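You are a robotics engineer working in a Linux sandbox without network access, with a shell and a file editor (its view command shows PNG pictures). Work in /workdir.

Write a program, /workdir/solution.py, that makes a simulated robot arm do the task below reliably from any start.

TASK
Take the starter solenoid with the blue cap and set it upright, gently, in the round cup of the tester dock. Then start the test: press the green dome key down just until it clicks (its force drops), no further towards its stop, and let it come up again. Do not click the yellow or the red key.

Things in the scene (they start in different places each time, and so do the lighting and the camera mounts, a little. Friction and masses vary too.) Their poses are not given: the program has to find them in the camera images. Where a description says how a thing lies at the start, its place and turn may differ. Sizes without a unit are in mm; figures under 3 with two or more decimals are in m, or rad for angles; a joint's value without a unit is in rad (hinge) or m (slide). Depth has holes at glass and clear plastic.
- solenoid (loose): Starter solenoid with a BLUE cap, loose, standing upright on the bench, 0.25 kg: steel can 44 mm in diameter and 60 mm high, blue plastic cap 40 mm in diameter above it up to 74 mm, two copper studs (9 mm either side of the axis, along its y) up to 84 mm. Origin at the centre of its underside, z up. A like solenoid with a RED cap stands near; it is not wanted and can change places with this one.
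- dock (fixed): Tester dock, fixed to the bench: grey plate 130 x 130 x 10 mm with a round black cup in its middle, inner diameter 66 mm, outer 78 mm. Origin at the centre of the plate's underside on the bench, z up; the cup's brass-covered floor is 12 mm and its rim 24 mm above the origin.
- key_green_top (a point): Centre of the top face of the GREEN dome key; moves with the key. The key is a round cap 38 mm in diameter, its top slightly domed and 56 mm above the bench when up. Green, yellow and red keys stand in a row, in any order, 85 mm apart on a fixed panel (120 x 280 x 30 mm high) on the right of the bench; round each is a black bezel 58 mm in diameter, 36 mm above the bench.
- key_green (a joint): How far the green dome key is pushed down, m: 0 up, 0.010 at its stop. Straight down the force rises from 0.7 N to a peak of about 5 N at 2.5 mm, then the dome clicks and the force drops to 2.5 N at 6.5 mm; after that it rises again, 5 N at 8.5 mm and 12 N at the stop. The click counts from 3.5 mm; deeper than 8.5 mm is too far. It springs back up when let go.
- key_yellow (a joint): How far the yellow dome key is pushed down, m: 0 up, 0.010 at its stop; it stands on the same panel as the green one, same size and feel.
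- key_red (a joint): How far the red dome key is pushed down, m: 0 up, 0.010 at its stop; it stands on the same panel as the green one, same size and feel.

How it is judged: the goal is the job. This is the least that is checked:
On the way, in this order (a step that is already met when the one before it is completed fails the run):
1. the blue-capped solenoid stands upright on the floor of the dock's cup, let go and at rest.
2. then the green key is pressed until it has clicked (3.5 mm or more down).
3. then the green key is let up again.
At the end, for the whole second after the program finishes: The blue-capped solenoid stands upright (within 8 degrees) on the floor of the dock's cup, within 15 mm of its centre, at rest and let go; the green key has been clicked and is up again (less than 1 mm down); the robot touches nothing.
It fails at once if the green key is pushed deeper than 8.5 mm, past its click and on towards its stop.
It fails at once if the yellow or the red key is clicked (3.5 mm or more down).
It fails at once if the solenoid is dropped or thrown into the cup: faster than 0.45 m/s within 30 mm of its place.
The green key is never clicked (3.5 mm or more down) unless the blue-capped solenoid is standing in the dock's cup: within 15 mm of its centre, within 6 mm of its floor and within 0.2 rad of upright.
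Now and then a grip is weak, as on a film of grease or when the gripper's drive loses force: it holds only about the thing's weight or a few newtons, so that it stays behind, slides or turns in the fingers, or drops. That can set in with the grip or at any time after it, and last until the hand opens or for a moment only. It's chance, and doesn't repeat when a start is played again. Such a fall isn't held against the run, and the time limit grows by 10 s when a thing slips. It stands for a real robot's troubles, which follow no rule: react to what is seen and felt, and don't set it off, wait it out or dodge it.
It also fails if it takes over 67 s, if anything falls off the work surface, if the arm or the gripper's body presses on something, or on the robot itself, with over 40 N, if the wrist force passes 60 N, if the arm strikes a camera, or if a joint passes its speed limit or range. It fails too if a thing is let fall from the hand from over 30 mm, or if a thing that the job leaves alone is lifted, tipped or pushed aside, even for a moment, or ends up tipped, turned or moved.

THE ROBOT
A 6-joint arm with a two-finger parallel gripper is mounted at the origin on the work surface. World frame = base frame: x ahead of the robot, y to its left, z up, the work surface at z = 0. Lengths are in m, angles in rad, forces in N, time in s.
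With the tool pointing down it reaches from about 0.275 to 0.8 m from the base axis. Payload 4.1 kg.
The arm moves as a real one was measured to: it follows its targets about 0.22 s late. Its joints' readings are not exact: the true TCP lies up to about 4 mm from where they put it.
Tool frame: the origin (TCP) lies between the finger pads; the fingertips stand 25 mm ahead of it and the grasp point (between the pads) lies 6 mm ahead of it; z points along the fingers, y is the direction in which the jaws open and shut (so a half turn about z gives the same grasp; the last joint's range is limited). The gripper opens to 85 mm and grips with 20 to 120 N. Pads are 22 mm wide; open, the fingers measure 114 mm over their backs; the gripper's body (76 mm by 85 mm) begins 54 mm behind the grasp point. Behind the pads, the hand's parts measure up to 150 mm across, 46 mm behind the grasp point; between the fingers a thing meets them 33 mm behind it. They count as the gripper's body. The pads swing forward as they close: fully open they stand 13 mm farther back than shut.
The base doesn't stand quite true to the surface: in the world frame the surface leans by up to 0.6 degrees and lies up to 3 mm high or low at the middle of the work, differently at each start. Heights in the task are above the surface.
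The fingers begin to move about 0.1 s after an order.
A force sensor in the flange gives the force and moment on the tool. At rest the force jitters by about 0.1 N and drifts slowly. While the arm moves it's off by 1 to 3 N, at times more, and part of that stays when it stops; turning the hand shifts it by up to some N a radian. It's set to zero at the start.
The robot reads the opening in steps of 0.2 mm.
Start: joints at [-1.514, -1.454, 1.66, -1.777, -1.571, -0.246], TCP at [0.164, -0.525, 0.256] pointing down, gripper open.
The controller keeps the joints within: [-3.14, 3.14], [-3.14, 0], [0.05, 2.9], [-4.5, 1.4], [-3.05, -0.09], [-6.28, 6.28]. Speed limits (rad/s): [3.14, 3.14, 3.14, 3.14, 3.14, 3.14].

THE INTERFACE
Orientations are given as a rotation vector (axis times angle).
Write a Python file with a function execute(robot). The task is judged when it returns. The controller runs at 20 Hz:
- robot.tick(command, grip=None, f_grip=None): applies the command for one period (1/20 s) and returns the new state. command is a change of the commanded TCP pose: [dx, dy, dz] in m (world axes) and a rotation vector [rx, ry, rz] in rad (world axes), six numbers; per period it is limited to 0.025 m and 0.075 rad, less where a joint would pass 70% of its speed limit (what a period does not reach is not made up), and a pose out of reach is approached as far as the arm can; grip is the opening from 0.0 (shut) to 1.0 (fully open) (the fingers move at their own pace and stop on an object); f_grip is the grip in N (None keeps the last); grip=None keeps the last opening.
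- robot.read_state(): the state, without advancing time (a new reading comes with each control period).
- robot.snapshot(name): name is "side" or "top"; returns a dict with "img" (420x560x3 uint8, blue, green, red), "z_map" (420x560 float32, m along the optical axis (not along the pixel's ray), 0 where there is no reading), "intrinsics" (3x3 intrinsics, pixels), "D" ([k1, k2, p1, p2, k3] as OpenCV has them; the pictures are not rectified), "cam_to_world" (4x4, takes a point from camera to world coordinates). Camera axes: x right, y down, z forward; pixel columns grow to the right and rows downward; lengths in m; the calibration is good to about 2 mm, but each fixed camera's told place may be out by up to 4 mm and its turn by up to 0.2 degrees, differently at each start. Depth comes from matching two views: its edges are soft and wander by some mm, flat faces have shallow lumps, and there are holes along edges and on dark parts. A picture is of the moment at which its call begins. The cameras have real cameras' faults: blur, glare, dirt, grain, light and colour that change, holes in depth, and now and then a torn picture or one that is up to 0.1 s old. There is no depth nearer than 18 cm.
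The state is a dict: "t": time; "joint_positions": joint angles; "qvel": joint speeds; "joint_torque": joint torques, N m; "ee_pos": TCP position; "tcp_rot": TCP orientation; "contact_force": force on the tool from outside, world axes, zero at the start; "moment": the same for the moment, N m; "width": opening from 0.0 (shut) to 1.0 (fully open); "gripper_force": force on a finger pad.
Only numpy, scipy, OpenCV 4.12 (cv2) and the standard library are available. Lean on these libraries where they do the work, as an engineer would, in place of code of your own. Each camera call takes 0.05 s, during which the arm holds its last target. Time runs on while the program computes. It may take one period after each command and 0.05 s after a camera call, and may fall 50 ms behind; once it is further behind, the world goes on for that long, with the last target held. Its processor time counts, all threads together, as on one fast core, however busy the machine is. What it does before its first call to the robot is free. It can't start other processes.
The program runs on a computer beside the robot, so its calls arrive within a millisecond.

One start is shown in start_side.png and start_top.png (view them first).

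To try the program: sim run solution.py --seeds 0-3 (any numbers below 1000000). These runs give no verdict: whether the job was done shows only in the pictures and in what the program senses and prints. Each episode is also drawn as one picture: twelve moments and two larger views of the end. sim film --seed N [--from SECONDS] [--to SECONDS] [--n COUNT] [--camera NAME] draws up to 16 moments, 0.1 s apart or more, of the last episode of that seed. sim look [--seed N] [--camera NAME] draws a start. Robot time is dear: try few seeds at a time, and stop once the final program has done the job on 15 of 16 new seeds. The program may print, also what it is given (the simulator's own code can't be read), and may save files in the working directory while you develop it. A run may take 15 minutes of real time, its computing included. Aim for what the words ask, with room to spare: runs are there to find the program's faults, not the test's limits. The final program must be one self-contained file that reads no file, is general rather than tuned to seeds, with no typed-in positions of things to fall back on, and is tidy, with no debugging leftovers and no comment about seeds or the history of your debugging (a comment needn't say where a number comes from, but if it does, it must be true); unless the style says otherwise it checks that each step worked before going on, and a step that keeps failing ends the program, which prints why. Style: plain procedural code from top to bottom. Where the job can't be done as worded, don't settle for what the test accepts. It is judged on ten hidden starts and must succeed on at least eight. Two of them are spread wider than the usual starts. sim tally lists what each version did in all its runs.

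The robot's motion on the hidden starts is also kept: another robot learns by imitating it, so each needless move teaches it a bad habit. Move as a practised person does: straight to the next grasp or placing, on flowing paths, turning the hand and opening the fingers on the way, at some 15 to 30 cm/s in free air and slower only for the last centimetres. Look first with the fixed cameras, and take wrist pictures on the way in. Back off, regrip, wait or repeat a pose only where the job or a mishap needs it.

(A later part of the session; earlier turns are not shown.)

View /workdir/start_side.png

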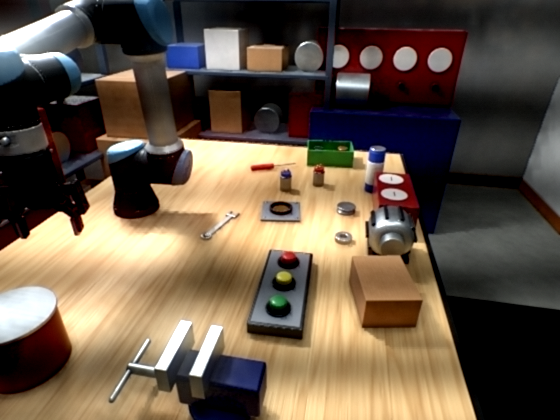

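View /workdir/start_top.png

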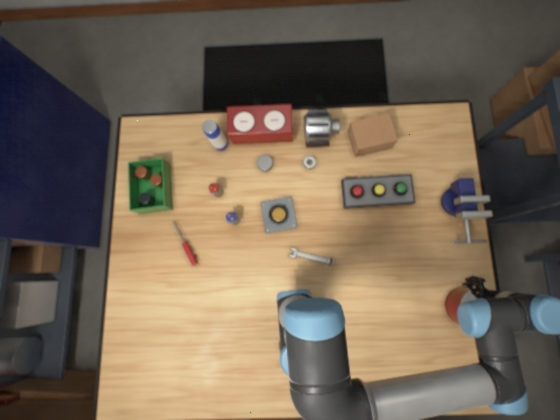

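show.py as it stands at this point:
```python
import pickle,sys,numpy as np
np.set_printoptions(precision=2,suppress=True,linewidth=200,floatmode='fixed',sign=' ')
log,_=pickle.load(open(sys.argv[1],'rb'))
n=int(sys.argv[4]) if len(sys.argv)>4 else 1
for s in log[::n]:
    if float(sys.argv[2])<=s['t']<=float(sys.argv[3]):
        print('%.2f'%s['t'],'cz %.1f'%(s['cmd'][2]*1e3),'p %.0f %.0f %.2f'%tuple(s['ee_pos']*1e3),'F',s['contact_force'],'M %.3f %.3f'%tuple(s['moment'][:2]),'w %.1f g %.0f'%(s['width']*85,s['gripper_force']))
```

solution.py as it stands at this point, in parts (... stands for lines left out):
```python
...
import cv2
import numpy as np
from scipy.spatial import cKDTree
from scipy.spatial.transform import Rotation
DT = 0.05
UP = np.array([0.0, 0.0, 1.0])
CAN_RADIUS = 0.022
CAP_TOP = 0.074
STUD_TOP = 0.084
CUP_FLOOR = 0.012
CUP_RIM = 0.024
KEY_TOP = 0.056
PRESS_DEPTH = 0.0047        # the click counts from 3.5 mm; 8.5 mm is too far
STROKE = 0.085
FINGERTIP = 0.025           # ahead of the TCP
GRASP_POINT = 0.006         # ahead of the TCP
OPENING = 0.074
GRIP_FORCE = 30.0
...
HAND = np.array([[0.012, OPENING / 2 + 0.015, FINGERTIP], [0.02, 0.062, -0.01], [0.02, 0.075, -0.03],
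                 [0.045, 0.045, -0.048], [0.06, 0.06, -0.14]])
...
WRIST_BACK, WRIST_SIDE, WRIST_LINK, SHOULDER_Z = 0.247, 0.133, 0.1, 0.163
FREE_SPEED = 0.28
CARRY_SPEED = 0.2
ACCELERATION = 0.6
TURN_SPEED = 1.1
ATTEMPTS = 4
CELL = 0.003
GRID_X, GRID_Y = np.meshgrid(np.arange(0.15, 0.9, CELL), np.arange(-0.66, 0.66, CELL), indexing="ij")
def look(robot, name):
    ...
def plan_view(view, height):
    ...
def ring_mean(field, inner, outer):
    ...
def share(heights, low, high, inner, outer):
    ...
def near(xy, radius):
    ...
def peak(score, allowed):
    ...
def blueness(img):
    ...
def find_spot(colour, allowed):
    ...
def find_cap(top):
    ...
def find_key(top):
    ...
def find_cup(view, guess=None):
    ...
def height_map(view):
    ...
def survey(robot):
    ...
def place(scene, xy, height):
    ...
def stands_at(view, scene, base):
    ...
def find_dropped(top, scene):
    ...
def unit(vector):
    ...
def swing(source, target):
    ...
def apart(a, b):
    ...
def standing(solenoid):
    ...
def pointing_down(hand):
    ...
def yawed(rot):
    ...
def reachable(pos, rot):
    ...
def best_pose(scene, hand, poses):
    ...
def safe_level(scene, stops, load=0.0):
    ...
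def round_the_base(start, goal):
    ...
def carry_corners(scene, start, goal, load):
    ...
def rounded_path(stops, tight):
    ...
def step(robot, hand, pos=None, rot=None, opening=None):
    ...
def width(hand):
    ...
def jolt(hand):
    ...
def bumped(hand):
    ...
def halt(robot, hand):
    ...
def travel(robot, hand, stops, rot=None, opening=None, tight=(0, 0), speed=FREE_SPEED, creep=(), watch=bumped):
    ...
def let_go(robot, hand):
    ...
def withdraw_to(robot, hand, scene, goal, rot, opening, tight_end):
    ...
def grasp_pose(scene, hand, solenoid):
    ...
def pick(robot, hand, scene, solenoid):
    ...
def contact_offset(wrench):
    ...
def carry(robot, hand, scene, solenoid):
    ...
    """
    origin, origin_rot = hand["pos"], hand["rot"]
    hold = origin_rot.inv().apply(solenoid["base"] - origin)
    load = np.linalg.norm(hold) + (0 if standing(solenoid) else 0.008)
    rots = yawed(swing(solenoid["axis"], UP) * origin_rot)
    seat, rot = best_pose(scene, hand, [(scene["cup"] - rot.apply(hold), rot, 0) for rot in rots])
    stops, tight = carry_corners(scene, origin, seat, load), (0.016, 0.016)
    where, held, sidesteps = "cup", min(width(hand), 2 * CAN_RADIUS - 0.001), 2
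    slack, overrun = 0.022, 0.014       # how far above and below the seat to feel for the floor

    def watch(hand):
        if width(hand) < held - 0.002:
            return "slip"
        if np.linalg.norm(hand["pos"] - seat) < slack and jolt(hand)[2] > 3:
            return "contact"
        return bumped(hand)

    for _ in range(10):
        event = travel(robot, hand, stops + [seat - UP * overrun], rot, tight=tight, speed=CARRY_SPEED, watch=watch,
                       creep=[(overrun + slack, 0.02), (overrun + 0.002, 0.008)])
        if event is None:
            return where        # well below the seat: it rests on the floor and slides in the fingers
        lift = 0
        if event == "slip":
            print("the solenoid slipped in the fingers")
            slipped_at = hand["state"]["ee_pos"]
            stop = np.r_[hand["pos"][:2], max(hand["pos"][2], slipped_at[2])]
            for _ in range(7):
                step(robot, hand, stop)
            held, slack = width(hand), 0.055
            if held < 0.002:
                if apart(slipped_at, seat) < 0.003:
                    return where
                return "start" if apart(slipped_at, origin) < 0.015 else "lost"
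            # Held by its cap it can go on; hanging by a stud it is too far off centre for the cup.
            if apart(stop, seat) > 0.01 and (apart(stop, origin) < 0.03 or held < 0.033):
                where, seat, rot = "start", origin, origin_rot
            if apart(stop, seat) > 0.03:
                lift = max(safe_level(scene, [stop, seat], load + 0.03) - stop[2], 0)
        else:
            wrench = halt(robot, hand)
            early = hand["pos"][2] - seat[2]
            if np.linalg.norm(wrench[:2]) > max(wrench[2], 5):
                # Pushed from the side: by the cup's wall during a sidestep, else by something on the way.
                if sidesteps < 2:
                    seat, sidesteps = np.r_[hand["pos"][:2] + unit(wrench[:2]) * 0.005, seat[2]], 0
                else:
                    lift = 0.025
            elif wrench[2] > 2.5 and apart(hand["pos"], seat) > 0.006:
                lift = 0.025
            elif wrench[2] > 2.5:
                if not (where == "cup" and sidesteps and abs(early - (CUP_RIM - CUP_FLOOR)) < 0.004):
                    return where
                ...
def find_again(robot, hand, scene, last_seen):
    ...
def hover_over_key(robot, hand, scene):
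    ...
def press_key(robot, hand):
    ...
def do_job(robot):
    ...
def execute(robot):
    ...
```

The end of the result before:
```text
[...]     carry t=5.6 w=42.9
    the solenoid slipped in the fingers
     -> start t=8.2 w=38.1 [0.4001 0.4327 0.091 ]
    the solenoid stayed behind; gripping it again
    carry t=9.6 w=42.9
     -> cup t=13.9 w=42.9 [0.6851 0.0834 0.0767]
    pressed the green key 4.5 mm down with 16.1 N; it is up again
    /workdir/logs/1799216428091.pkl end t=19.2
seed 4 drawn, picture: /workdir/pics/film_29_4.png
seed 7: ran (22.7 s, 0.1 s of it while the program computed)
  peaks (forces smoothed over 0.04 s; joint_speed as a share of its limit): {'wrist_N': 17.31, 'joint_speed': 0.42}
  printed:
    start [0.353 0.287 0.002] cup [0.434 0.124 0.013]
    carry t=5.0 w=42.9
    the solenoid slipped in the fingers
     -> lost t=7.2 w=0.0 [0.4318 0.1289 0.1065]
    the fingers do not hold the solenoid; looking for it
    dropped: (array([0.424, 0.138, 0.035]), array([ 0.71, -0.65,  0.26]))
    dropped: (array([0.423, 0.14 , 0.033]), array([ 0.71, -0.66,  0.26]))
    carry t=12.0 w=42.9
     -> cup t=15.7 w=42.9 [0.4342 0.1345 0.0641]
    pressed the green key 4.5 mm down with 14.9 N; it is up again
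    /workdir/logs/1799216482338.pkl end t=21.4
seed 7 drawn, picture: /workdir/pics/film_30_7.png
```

```bash
cd /workdir; python3 show.py logs/1799216381315.pkl 6.0 10.9 3; python3 - <<'E'
import cv2,numpy as np
cv2.imwrite('pics/E.png',np.vstack([cv2.imread(f'pics/film_{n}.png')[675:] for n in ('28_1','29_4','30_7')]))
E
```

View /workdir/pics/E.png

```text
6.14 cz 117.3 p 454 403 108.46 F [-0.26  1.88 -2.15] M 0.151 0.052 w 42.6 g 31
6.29 cz 117.3 p 462 382 114.57 F [ 0.40  0.87 -2.40] M 0.065 0.032 w 42.6 g 31
6.44 cz 117.3 p 472 356 116.54 F [ 0.69  1.04  0.12] M -0.005 -0.011 w 44.5 g 0
6.59 cz 117.3 p 482 329 116.95 F [-0.33  0.42 -2.83] M 0.030 0.003 w 41.8 g 32
6.74 cz 117.3 p 493 301 117.08 F [-0.10 -0.56 -1.60] M 0.017 0.000 w 41.8 g 32
6.89 cz 117.3 p 504 273 117.10 F [-0.03 -0.34 -2.96] M 0.013 0.006 w 41.8 g 32
7.04 cz 117.3 p 514 245 117.14 F [ 0.46  1.12 -2.88] M 0.004 0.012 w 41.8 g 32
7.19 cz 117.3 p 525 217 117.11 F [-0.70  1.04 -2.86] M 0.016 -0.002 w 41.8 g 32
7.34 cz 115.0 p 536 189 117.05 F [-0.93  0.42 -2.42] M 0.003 -0.002 w 41.8 g 32
7.49 cz 105.0 p 546 162 115.14 F [ 0.40 -0.42 -1.42] M -0.086 -0.039 w 41.8 g 32
7.64 cz 96.7 p 553 144 107.99 F [-0.23 -0.73 -1.96] M -0.133 -0.052 w 41.8 g 32
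7.79 cz 93.7 p 555 138 100.13 F [-0.33 -0.46 -2.00] M -0.053 -0.019 w 41.8 g 32
7.94 cz 90.7 p 556 136 95.37 F [ 0.50 -0.13 -1.72] M 0.005 -0.007 w 41.8 g 32
8.09 cz 87.7 p 556 135 91.89 F [-0.07  0.26 -1.75] M 0.003 -0.016 w 41.8 g 32
8.24 cz 84.7 p 556 135 88.77 F [-0.34  0.41 -2.29] M -0.005 0.006 w 41.8 g 32
8.39 cz 88.1 p 557 135 87.89 F [-5.00 -0.14 25.89] M -0.208 1.476 w 41.8 g 35
8.54 cz 91.1 p 557 135 88.36 F [ 0.92  0.45  2.46] M -0.021 -0.281 w 41.8 g 33
8.69 cz 91.1 p 556 135 89.55 F [-0.09 -0.02 -2.62] M -0.003 0.000 w 41.8 g 32
8.84 cz 91.1 p 556 135 90.52 F [ 0.12  0.13 -2.35] M 0.015 0.009 w 41.8 g 32
8.99 cz 91.1 p 556 136 90.81 F [ 0.10  0.32 -2.88] M -0.005 -0.000 w 41.8 g 32
9.14 cz 90.9 p 555 137 90.88 F [ 0.38  0.03 -2.27] M 0.010 0.003 w 41.8 g 32
9.29 cz 89.1 p 554 140 90.69 F [-0.01  0.91 -2.48] M 0.011 0.010 w 41.8 g 32
9.44 cz 86.1 p 554 142 89.38 F [-0.08 -0.22 -2.21] M -0.007 -0.016 w 41.8 g 32
9.59 cz 88.2 p 554 142 88.00 F [-3.84 -2.09 21.87] M -0.768 1.148 w 41.8 g 34
9.74 cz 90.5 p 554 142 88.22 F [ 1.19 -0.96  9.37] M -0.328 -0.188 w 41.8 g 33
9.89 cz 91.2 p 553 142 89.08 F [ 0.39 -0.38 -2.66] M -0.049 -0.011 w 41.8 g 32
10.04 cz 91.2 p 553 142 90.39 F [ 0.53 -0.61 -2.69] M -0.045 -0.016 w 41.8 g 32
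10.19 cz 91.2 p 554 142 90.82 F [ 0.44 -0.06 -2.66] M -0.106 -0.009 w 41.8 g 32
10.34 cz 91.1 p 554 144 90.96 F [ 0.73 -1.27 -2.53] M -0.316 -0.052 w 41.8 g 32
10.49 cz 89.7 p 555 146 90.90 F [ 0.65 -2.20 -2.12] M -0.641 -0.135 w 41.8 g 32
10.64 cz 86.8 p 555 148 90.07 F [-2.68 -7.64  7.71] M -2.135 0.931 w 41.8 g 33
10.79 cz 90.1 p 556 148 89.81 F [-4.81 -9.69 13.58] M -2.835 1.653 w 41.8 g 34
```

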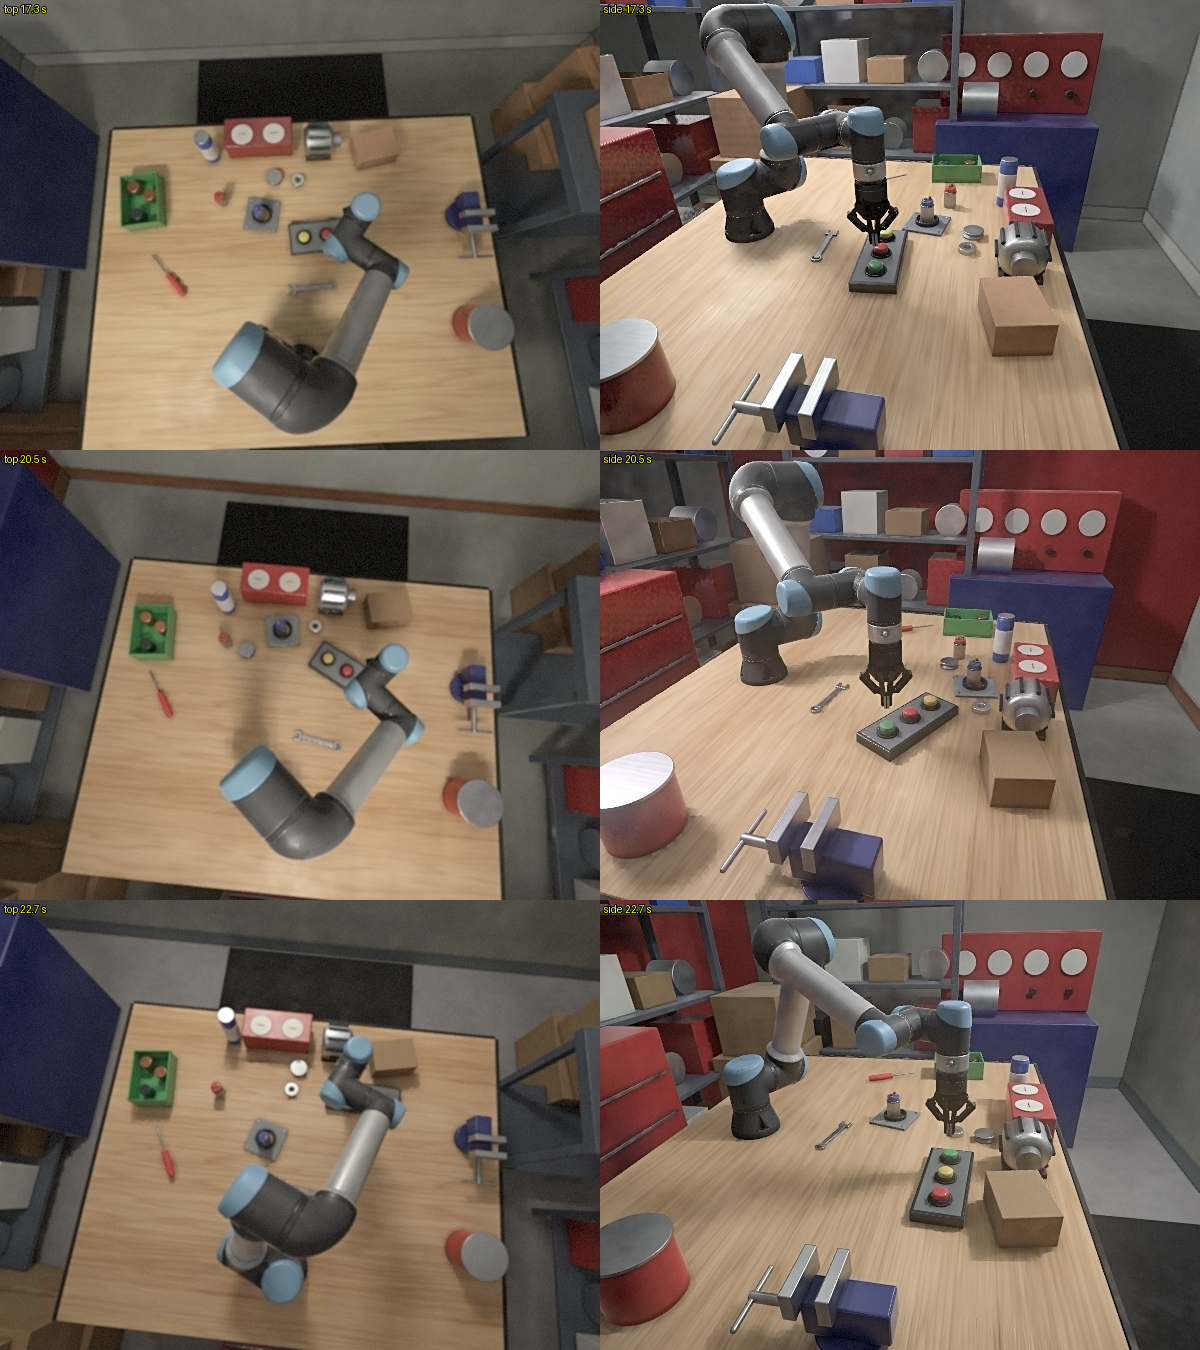

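```bash
cd /workdir; python3 - <<'E'
s=open('solution.py').read()
def rep(a,b):
    global s
    assert s.count(a)==1,a
    s=s.replace(a,b)
rep('''    where, held, sidesteps = "cup", min(width(hand), 2 * CAN_RADIUS - 0.001), 2
''','''    gripped = held = min(width(hand), 2 * CAN_RADIUS - 0.001)
    where, sidesteps = "cup", 2
''')
rep('''                if not (where == "cup" and sidesteps and abs(early - (CUP_RIM - CUP_FLOOR)) < 0.004):
''','''                # An early touch is the rim, unless the can has slid down, which lets the pads sink in further.
                slid = width(hand) < gripped - 0.0005
                if slid or not sidesteps or abs(early - (CUP_RIM - CUP_FLOOR)) > 0.004:
''')
open('solution.py','w').write(s)
E
sed -n '/^# -* moving/,$p' solution.py; awk 'length>120' solution.py; sim run solution.py --seeds 100-107
```

```text
# ---------------------------------------------------------------- moving

def step(robot, hand, pos=None, rot=None, opening=None):
    """Command a pose for one period. `hand` keeps the commanded pose, the state and the recent forces."""
    move = np.zeros(3) if pos is None else pos - hand["pos"]
    turn = np.zeros(3) if rot is None else (rot * hand["rot"].inv()).as_rotvec()
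    move = unit(move) * min(np.linalg.norm(move), 0.02)
    turn = unit(turn) * min(np.linalg.norm(turn), 0.07)
    state = robot.tick(np.r_[move, turn], None if opening is None else opening / STROKE, GRIP_FORCE)
    hand["pos"] = hand["pos"] + move
    hand["rot"] = Rotation.from_rotvec(turn) * hand["rot"]
    hand["state"] = state
    hand["wrenches"] = hand["wrenches"][-14:] + [np.r_[state["contact_force"], state["moment"]]]
    return state


def width(hand):
    return hand["state"]["width"] * STROKE


def jolt(hand):
    """Change of force and moment against their recent level, which takes out the sensor's drift."""
    return hand["wrenches"][-1] - np.median(hand["wrenches"], axis=0)


def bumped(hand):
    """Reports a hard push from the side or from below."""
    fx, fy, fz = jolt(hand)[:3]
    return "contact" if np.linalg.norm([fx, fy, max(fz, 0)]) > 12 else None


def halt(robot, hand):
    """Call the command back to where the lagging arm is; gives the largest jolt felt meanwhile."""
    pos, rot = hand["state"]["ee_pos"].copy(), Rotation.from_rotvec(hand["state"]["tcp_rot"])
    jolts = []
    while len(jolts) < 2 or np.linalg.norm(hand["pos"] - pos) > 1e-6:
        step(robot, hand, pos, rot)
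        jolts.append(jolt(hand))
    return max(jolts, key=lambda wrench: np.linalg.norm(wrench[:3]))


def travel(robot, hand, stops, rot=None, opening=None, tight=(0, 0), speed=FREE_SPEED, creep=(), watch=bumped):
    """Flow through the stops, turning the hand and setting the fingers between the tight corners.

    creep holds (distance from the end, speed) limits. Ends early with whatever watch(hand) reports.
    """
    stops = [hand["pos"], *stops]
    points, s = rounded_path(stops, tight)
    first = np.linalg.norm(stops[1] - stops[0]) - tight[0] if tight[0] else 0
    last = s[-1] - (np.linalg.norm(stops[-1] - stops[-2]) - tight[1] if tight[1] else 0)
    phase = np.clip((s - first) / max(last - first, 1e-6), 0, 1)
    turned = phase ** 2 * (3 - 2 * phase)
    start_rot = hand["rot"]
    turn = np.zeros(3) if rot is None else (rot * start_rot.inv()).as_rotvec()

    bend = np.linalg.norm(np.gradient(np.gradient(points, s, axis=0), s, axis=0), axis=1)
    limit = np.minimum(speed, np.sqrt(0.9 / (bend + 1e-6)))
    limit = np.minimum(limit, TURN_SPEED / (np.linalg.norm(turn) * np.gradient(turned, s) + 1e-6))
    for distance, slow in creep:
        limit = np.where(s[-1] - s < distance, np.minimum(limit, slow), limit)
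    limit[[0, -1]] = 0
    ramp = 2 * ACCELERATION * s
    rising = np.minimum.accumulate(limit ** 2 - ramp) + ramp
    falling = np.minimum.accumulate((limit ** 2 + ramp)[::-1])[::-1] - ramp
    v = np.sqrt(np.maximum(np.minimum(rising, falling), 1e-12))
    times = np.r_[0, np.cumsum(2 * np.diff(s) / (v[1:] + v[:-1]))]

    for t in np.linspace(0, times[-1], int(times[-1] / DT) + 2)[1:]:
        part = np.interp(t, times, turned)
        step(robot, hand, np.array([np.interp(t, times, column) for column in points.T]),
             Rotation.from_rotvec(turn * part) * start_rot, opening if part > 0.4 else None)
        event = watch and watch(hand)
        if event:
            return event
    return None


def let_go(robot, hand):
    for _ in range(20):
        step(robot, hand, opening=OPENING)
        if width(hand) > 0.058:
            return
    raise RuntimeError("the fingers do not open")


def withdraw_to(robot, hand, scene, goal, rot, opening, tight_end):
    """Back off along the fingers, then cross to above the goal and come down to it."""
    clear = hand["pos"] - hand["rot"].apply(UP * 0.085)
    level = max(safe_level(scene, [clear, goal]), scene["cup"][2] + STUD_TOP + FINGERTIP + 0.025)
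    clear[2] = max(clear[2], level)
    stops = [clear, goal]
    if tight_end:
        stops.insert(1, np.r_[goal[:2], level])
    if travel(robot, hand, stops, rot, opening, tight=(0.028, tight_end)):
        halt(robot, hand)
        raise RuntimeError("the hand ran into something")


# ---------------------------------------------------------------- the job

def grasp_pose(scene, hand, solenoid):
    """From above for a standing solenoid; for a lying one aslant, so that the hand can stand it up."""
    base, axis = solenoid["base"], solenoid["axis"]
    if standing(solenoid):
        rots = yawed(pointing_down(hand))
        outwards = (base - scene["cup"]) * [1, 1, 0]
        if 0.008 < np.linalg.norm(outwards) < 0.09:
            # It may lean on the cup's rim or the plate's edge; jaws that close that way straighten it.
            rots = [rot for rot in rots if abs(rot.apply([0, 1, 0]) @ unit(outwards)) > 0.93]
        return best_pose(scene, hand, [(base + UP * (0.058 + GRASP_POINT), rot, 0) for rot in rots])
    jaws = unit(np.cross(UP, axis))
    poses = []
    for slant in np.radians([15, 25, 35, 45, 55, 65]):
        fingers = -(np.cos(slant) * np.cross(axis, jaws) + np.sin(slant) * axis)
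        pos = base + axis * 0.046 + UP * 0.006 - fingers * GRASP_POINT
        for y in (jaws, -jaws):
            rot = Rotation.from_matrix(np.column_stack([np.cross(y, fingers), y, fingers]))
            poses.append((pos, rot, 4 * abs(slant - np.pi / 4)))
    return best_pose(scene, hand, poses)


def pick(robot, hand, scene, solenoid):
    """Reach for the solenoid and close on it. True if the fingers hold its can."""
    pos, rot = grasp_pose(scene, hand, solenoid)
    if apart(pos, hand["pos"]) < 0.03 and standing(solenoid):
        stops, tight = [np.r_[pos[:2], hand["pos"][2]], pos], (0, 0.01)
    else:
        above = pos - rot.apply(UP * 0.1)
        stops = round_the_base(hand["pos"], above) + [above, pos]
        above[2] = max(above[2], safe_level(scene, [(above + hand["pos"]) / 2, above]))
        tight = (0, 0.05)
    if travel(robot, hand, stops, rot, OPENING, tight, creep=[(0.015, 0.08)]):
        halt(robot, hand)
        return False
    for _ in range(10):
        if np.linalg.norm(step(robot, hand)["ee_pos"] - pos) < 0.005:
            break
    else:
        halt(robot, hand)
        return False
    for _ in range(20):
        before = width(hand)
        step(robot, hand, opening=0.0)
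        if width(hand) < 0.06 and before - width(hand) < 0.0005:
            break
    return abs(width(hand) - 2 * CAN_RADIUS) < 0.004


def contact_offset(wrench):
    """Where, seen from above, a push from below acts on the held solenoid."""
    lever = 0.31            # from the force sensor down to the solenoid's underside
    fx, fy, fz, mx, my, _ = wrench
    return np.array([-my - lever * fx, mx - lever * fy, 0]) / fz


def carry(robot, hand, scene, solenoid):
    """Take the held solenoid to the cup and lower it until it is felt to rest.

    Gives "cup" if it ends up there, "start" if it slipped and is back where it was, else "lost".
    """
    origin, origin_rot = hand["pos"], hand["rot"]
    hold = origin_rot.inv().apply(solenoid["base"] - origin)
    load = np.linalg.norm(hold) + (0 if standing(solenoid) else 0.008)
    rots = yawed(swing(solenoid["axis"], UP) * origin_rot)
    seat, rot = best_pose(scene, hand, [(scene["cup"] - rot.apply(hold), rot, 0) for rot in rots])
    stops, tight = carry_corners(scene, origin, seat, load), (0.016, 0.016)
    gripped = held = min(width(hand), 2 * CAN_RADIUS - 0.001)
    where, sidesteps = "cup", 2
    slack, overrun = 0.022, 0.014       # how far above and below the seat to feel for the floor

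    def watch(hand):
        if width(hand) < held - 0.002:
            return "slip"
        if np.linalg.norm(hand["pos"] - seat) < slack and jolt(hand)[2] > 3:
            return "contact"
        return bumped(hand)

    for _ in range(10):
        event = travel(robot, hand, stops + [seat - UP * overrun], rot, tight=tight, speed=CARRY_SPEED, watch=watch,
                       creep=[(overrun + slack, 0.02), (overrun + 0.002, 0.008)])
        if event is None:
            return where        # well below the seat: it rests on the floor and slides in the fingers
        lift = 0
        if event == "slip":
            print("the solenoid slipped in the fingers")
            slipped_at = hand["state"]["ee_pos"]
            stop = np.r_[hand["pos"][:2], max(hand["pos"][2], slipped_at[2])]
            for _ in range(7):
                step(robot, hand, stop)
            held, slack = width(hand), 0.055
            if held < 0.002:
                if apart(slipped_at, seat) < 0.003:
                    return where
                return "start" if apart(slipped_at, origin) < 0.015 else "lost"
            # Held by its cap it can go on; hanging by a stud it is too far off centre for the cup.
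            if apart(stop, seat) > 0.01 and (apart(stop, origin) < 0.03 or held < 0.033):
                where, seat, rot = "start", origin, origin_rot
            if apart(stop, seat) > 0.03:
                lift = max(safe_level(scene, [stop, seat], load + 0.03) - stop[2], 0)
        else:
            wrench = halt(robot, hand)
            early = hand["pos"][2] - seat[2]
            if np.linalg.norm(wrench[:2]) > max(wrench[2], 5):
                # Pushed from the side: by the cup's wall during a sidestep, else by something on the way.
                if sidesteps < 2:
                    seat, sidesteps = np.r_[hand["pos"][:2] + unit(wrench[:2]) * 0.005, seat[2]], 0
                else:
                    lift = 0.025
            elif wrench[2] > 2.5 and apart(hand["pos"], seat) > 0.006:
                lift = 0.025
            elif wrench[2] > 2.5:
                # An early touch is the rim, unless the can has slid down, which lets the pads sink in further.
                slid = width(hand) < gripped - 0.0005
                if slid or not sidesteps or abs(early - (CUP_RIM - CUP_FLOOR)) > 0.004:
                    return where
                print("the solenoid may have met the cup's rim; stepping off it")
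                seat, sidesteps, lift = seat - unit(contact_offset(wrench)) * 0.008, sidesteps - 1, 0.003
            if lift:
                travel(robot, hand, [hand["pos"] + UP * lift], watch=None)
                for _ in range(5):
                    step(robot, hand)
                lift = 0
        level = hand["pos"][2] + lift
        stops, tight = [np.r_[hand["pos"][:2], level], np.r_[seat[:2], level]], (0.002, 0.002)
    raise RuntimeError("cannot set the solenoid down")


def find_again(robot, hand, scene, last_seen):
    """Take the arm out of the top camera's way and find the solenoid."""
    for margin in (0.55, 1.0):
        bearing = max(np.arctan2(last_seen[1], last_seen[0]) - margin, -1.2)
        lookout = np.array([0.45 * np.cos(bearing), 0.45 * np.sin(bearing), 0.2])
        if np.arctan2(hand["pos"][1], hand["pos"][0]) < bearing:
            lookout[:2] = hand["pos"][:2]
        withdraw_to(robot, hand, scene, lookout, pointing_down(hand), OPENING, 0)
        before = None
        for _ in range(5):
            solenoid = find_dropped(look(robot, "top"), scene)
            if solenoid and before and np.linalg.norm(solenoid["base"] - before["base"]) < 0.006:
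                return solenoid
            before = solenoid
    raise RuntimeError("cannot find the solenoid at rest after it slipped")


def hover_over_key(robot, hand, scene):
    hover = scene["key"] + UP * (FINGERTIP + 0.01)
    rots = yawed(pointing_down(hand))
    _, rot = best_pose(scene, hand, [(hover, rot, 0) for rot in rots])
    withdraw_to(robot, hand, scene, hover, rot, 0.0, 0.03)


def press_key(robot, hand):
    """Feel for the key's top, push it just past its click and let it come up."""
    for _ in range(45):
        state = step(robot, hand, hand["pos"] - UP * 0.014 * DT)
        force = 2 * state["gripper_force"]      # two pads share the push
        if force > 0.3 or bumped(hand):
            break
    if force <= 0.3:
        travel(robot, hand, [hand["pos"] + UP * 0.04], watch=None)
        raise RuntimeError("the fingertips did not feel the green key")
    # Near its top the key gives about 1 mm for 3 N.
    top = state["ee_pos"][2] + np.clip((force - 0.7) / 3000, 0, 0.001)

    # Past its peak the key can stiffen instead of giving way, so the depth ends the press as well as a drop.
    strongest, clicked = force, False
    for _ in range(30):
        goal = max(hand["pos"][2] - 0.014 * DT, top - PRESS_DEPTH - 0.0004 - force / 30000)
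        state = step(robot, hand, np.r_[hand["pos"][:2], goal])
        force, depth = 2 * state["gripper_force"], top - state["ee_pos"][2]
        strongest = max(strongest, force)
        clicked = depth > PRESS_DEPTH - 0.0002 or (depth > 0.0038 and force < strongest - 0.5)
        if clicked or force > 30:
            break

    for _ in range(30):
        state = step(robot, hand, hand["pos"] + UP * 0.025 * DT)
        if state["gripper_force"] < 0.05:
            break
    came_up = state["ee_pos"][2] > top - 0.001
    travel(robot, hand, [hand["pos"] + UP * 0.04], watch=None)
    for _ in range(4):
        step(robot, hand)
    if not clicked or strongest < 3:
        raise RuntimeError("the green key was not felt to go down to its click")
    if not came_up:
        raise RuntimeError("the green key did not come up again")
    print(f"pressed the green key {depth * 1000:.1f} mm down with {strongest:.1f} N; it is up again")


def do_job(robot):
    state = robot.read_state()
    hand = {"pos": np.array(state["ee_pos"]), "rot": Rotation.from_rotvec(state["tcp_rot"]),
            "state": state, "wrenches": []}
    scene, solenoid = survey(robot)

    for _ in range(ATTEMPTS):
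        where = carry(robot, hand, scene, solenoid) if pick(robot, hand, scene, solenoid) else "missed"
        let_go(robot, hand)
        last_seen = hand["pos"]
        if where == "cup":
            hover_over_key(robot, hand, scene)
            if any(stands_at(look(robot, name), scene, scene["cup"]) for name in ("top", "side")):
                press_key(robot, hand)
                return
            print("the solenoid is not seen standing in the cup")
        elif where == "start" and standing(solenoid):
            if stands_at(look(robot, "side"), scene, solenoid["base"]):
                print("the solenoid stayed behind; gripping it again")
                continue
        else:
            print("the fingers do not hold the solenoid; looking for it")
        solenoid = find_again(robot, hand, scene, last_seen)
    raise RuntimeError(f"the solenoid is not in the cup after {ATTEMPTS} attempts")


def execute(robot):
    cv2.setNumThreads(1)
    try:
        do_job(robot)
    except RuntimeError as reason:
        print("stopped:", reason)
seed 100: ran (18.83 s, 0.18 s of it while the program computed)
  peaks (forces smoothed over 0.04 s; joint_speed as a share of its limit): {'wrist_N': 17.79, 'joint_speed': 0.25}
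  printed:
    the solenoid slipped in the fingers
    the solenoid stayed behind; gripping it again
    pressed the green key 4.5 mm down with 15.0 N; it is up again
seed 101: ran (14.57 s, 0.12 s of it while the program computed)
  peaks (forces smoothed over 0.04 s; joint_speed as a share of its limit): {'wrist_N': 19.29, 'joint_speed': 0.25}
  printed:
    pressed the green key 4.5 mm down with 16.9 N; it is up again
seed 102: ran (14.87 s, 0.17 s of it while the program computed)
  peaks (forces smoothed over 0.04 s; joint_speed as a share of its limit): {'wrist_N': 19.83, 'joint_speed': 0.25}
  printed:
    pressed the green key 4.5 mm down with 17.1 N; it is up again
seed 103: ran (16.78 s, 0.18 s of it while the program computed)
  peaks (forces smoothed over 0.04 s; joint_speed as a share of its limit): {'wrist_N': 16.38, 'joint_speed': 0.24}
  printed:
    pressed the green key 4.5 mm down with 14.2 N; it is up again
seed 104: ran (14.83 s, 0.18 s of it while the program computed)
  peaks (forces smoothed over 0.04 s; joint_speed as a share of its limit): {'wrist_N': 17.41, 'joint_speed': 0.23}
  printed:
    pressed the green key 4.5 mm down with 14.8 N; it is up again
seed 105: ran (14.27 s, 0.12 s of it while the program computed)
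  peaks (forces smoothed over 0.04 s; joint_speed as a share of its limit): {'wrist_N': 18.57, 'joint_speed': 0.24}
  printed:
    pressed the green key 4.5 mm down with 16.0 N; it is up again
seed 106: ran (15.88 s, 0.18 s of it while the program computed)
  peaks (forces smoothed over 0.04 s; joint_speed as a share of its limit): {'wrist_N': 18.07, 'joint_speed': 0.24}
  printed:
    pressed the green key 4.5 mm down with 15.6 N; it is up again
seed 107: ran (15.92 s, 0.17 s of it while the program computed)
  peaks (forces smoothed over 0.04 s; joint_speed as a share of its limit): {'wrist_N': 16.94, 'joint_speed': 0.24}
  printed:
    pressed the green key 4.5 mm down with 14.4 N; it is up again
seed 100 drawn, picture: /workdir/pics/film_38_100.png
seed 101 drawn, picture: /workdir/pics/film_38_101.png
seed 102 drawn, picture: /workdir/pics/film_38_102.png
seed 103 drawn, picture: /workdir/pics/film_38_103.png
seed 104 drawn, picture: /workdir/pics/film_38_104.png
seed 105 drawn, picture: /workdir/pics/film_38_105.png
seed 106 drawn, picture: /workdir/pics/film_38_106.png
seed 107 drawn, picture: /workdir/pics/film_38_107.png
8 run
```

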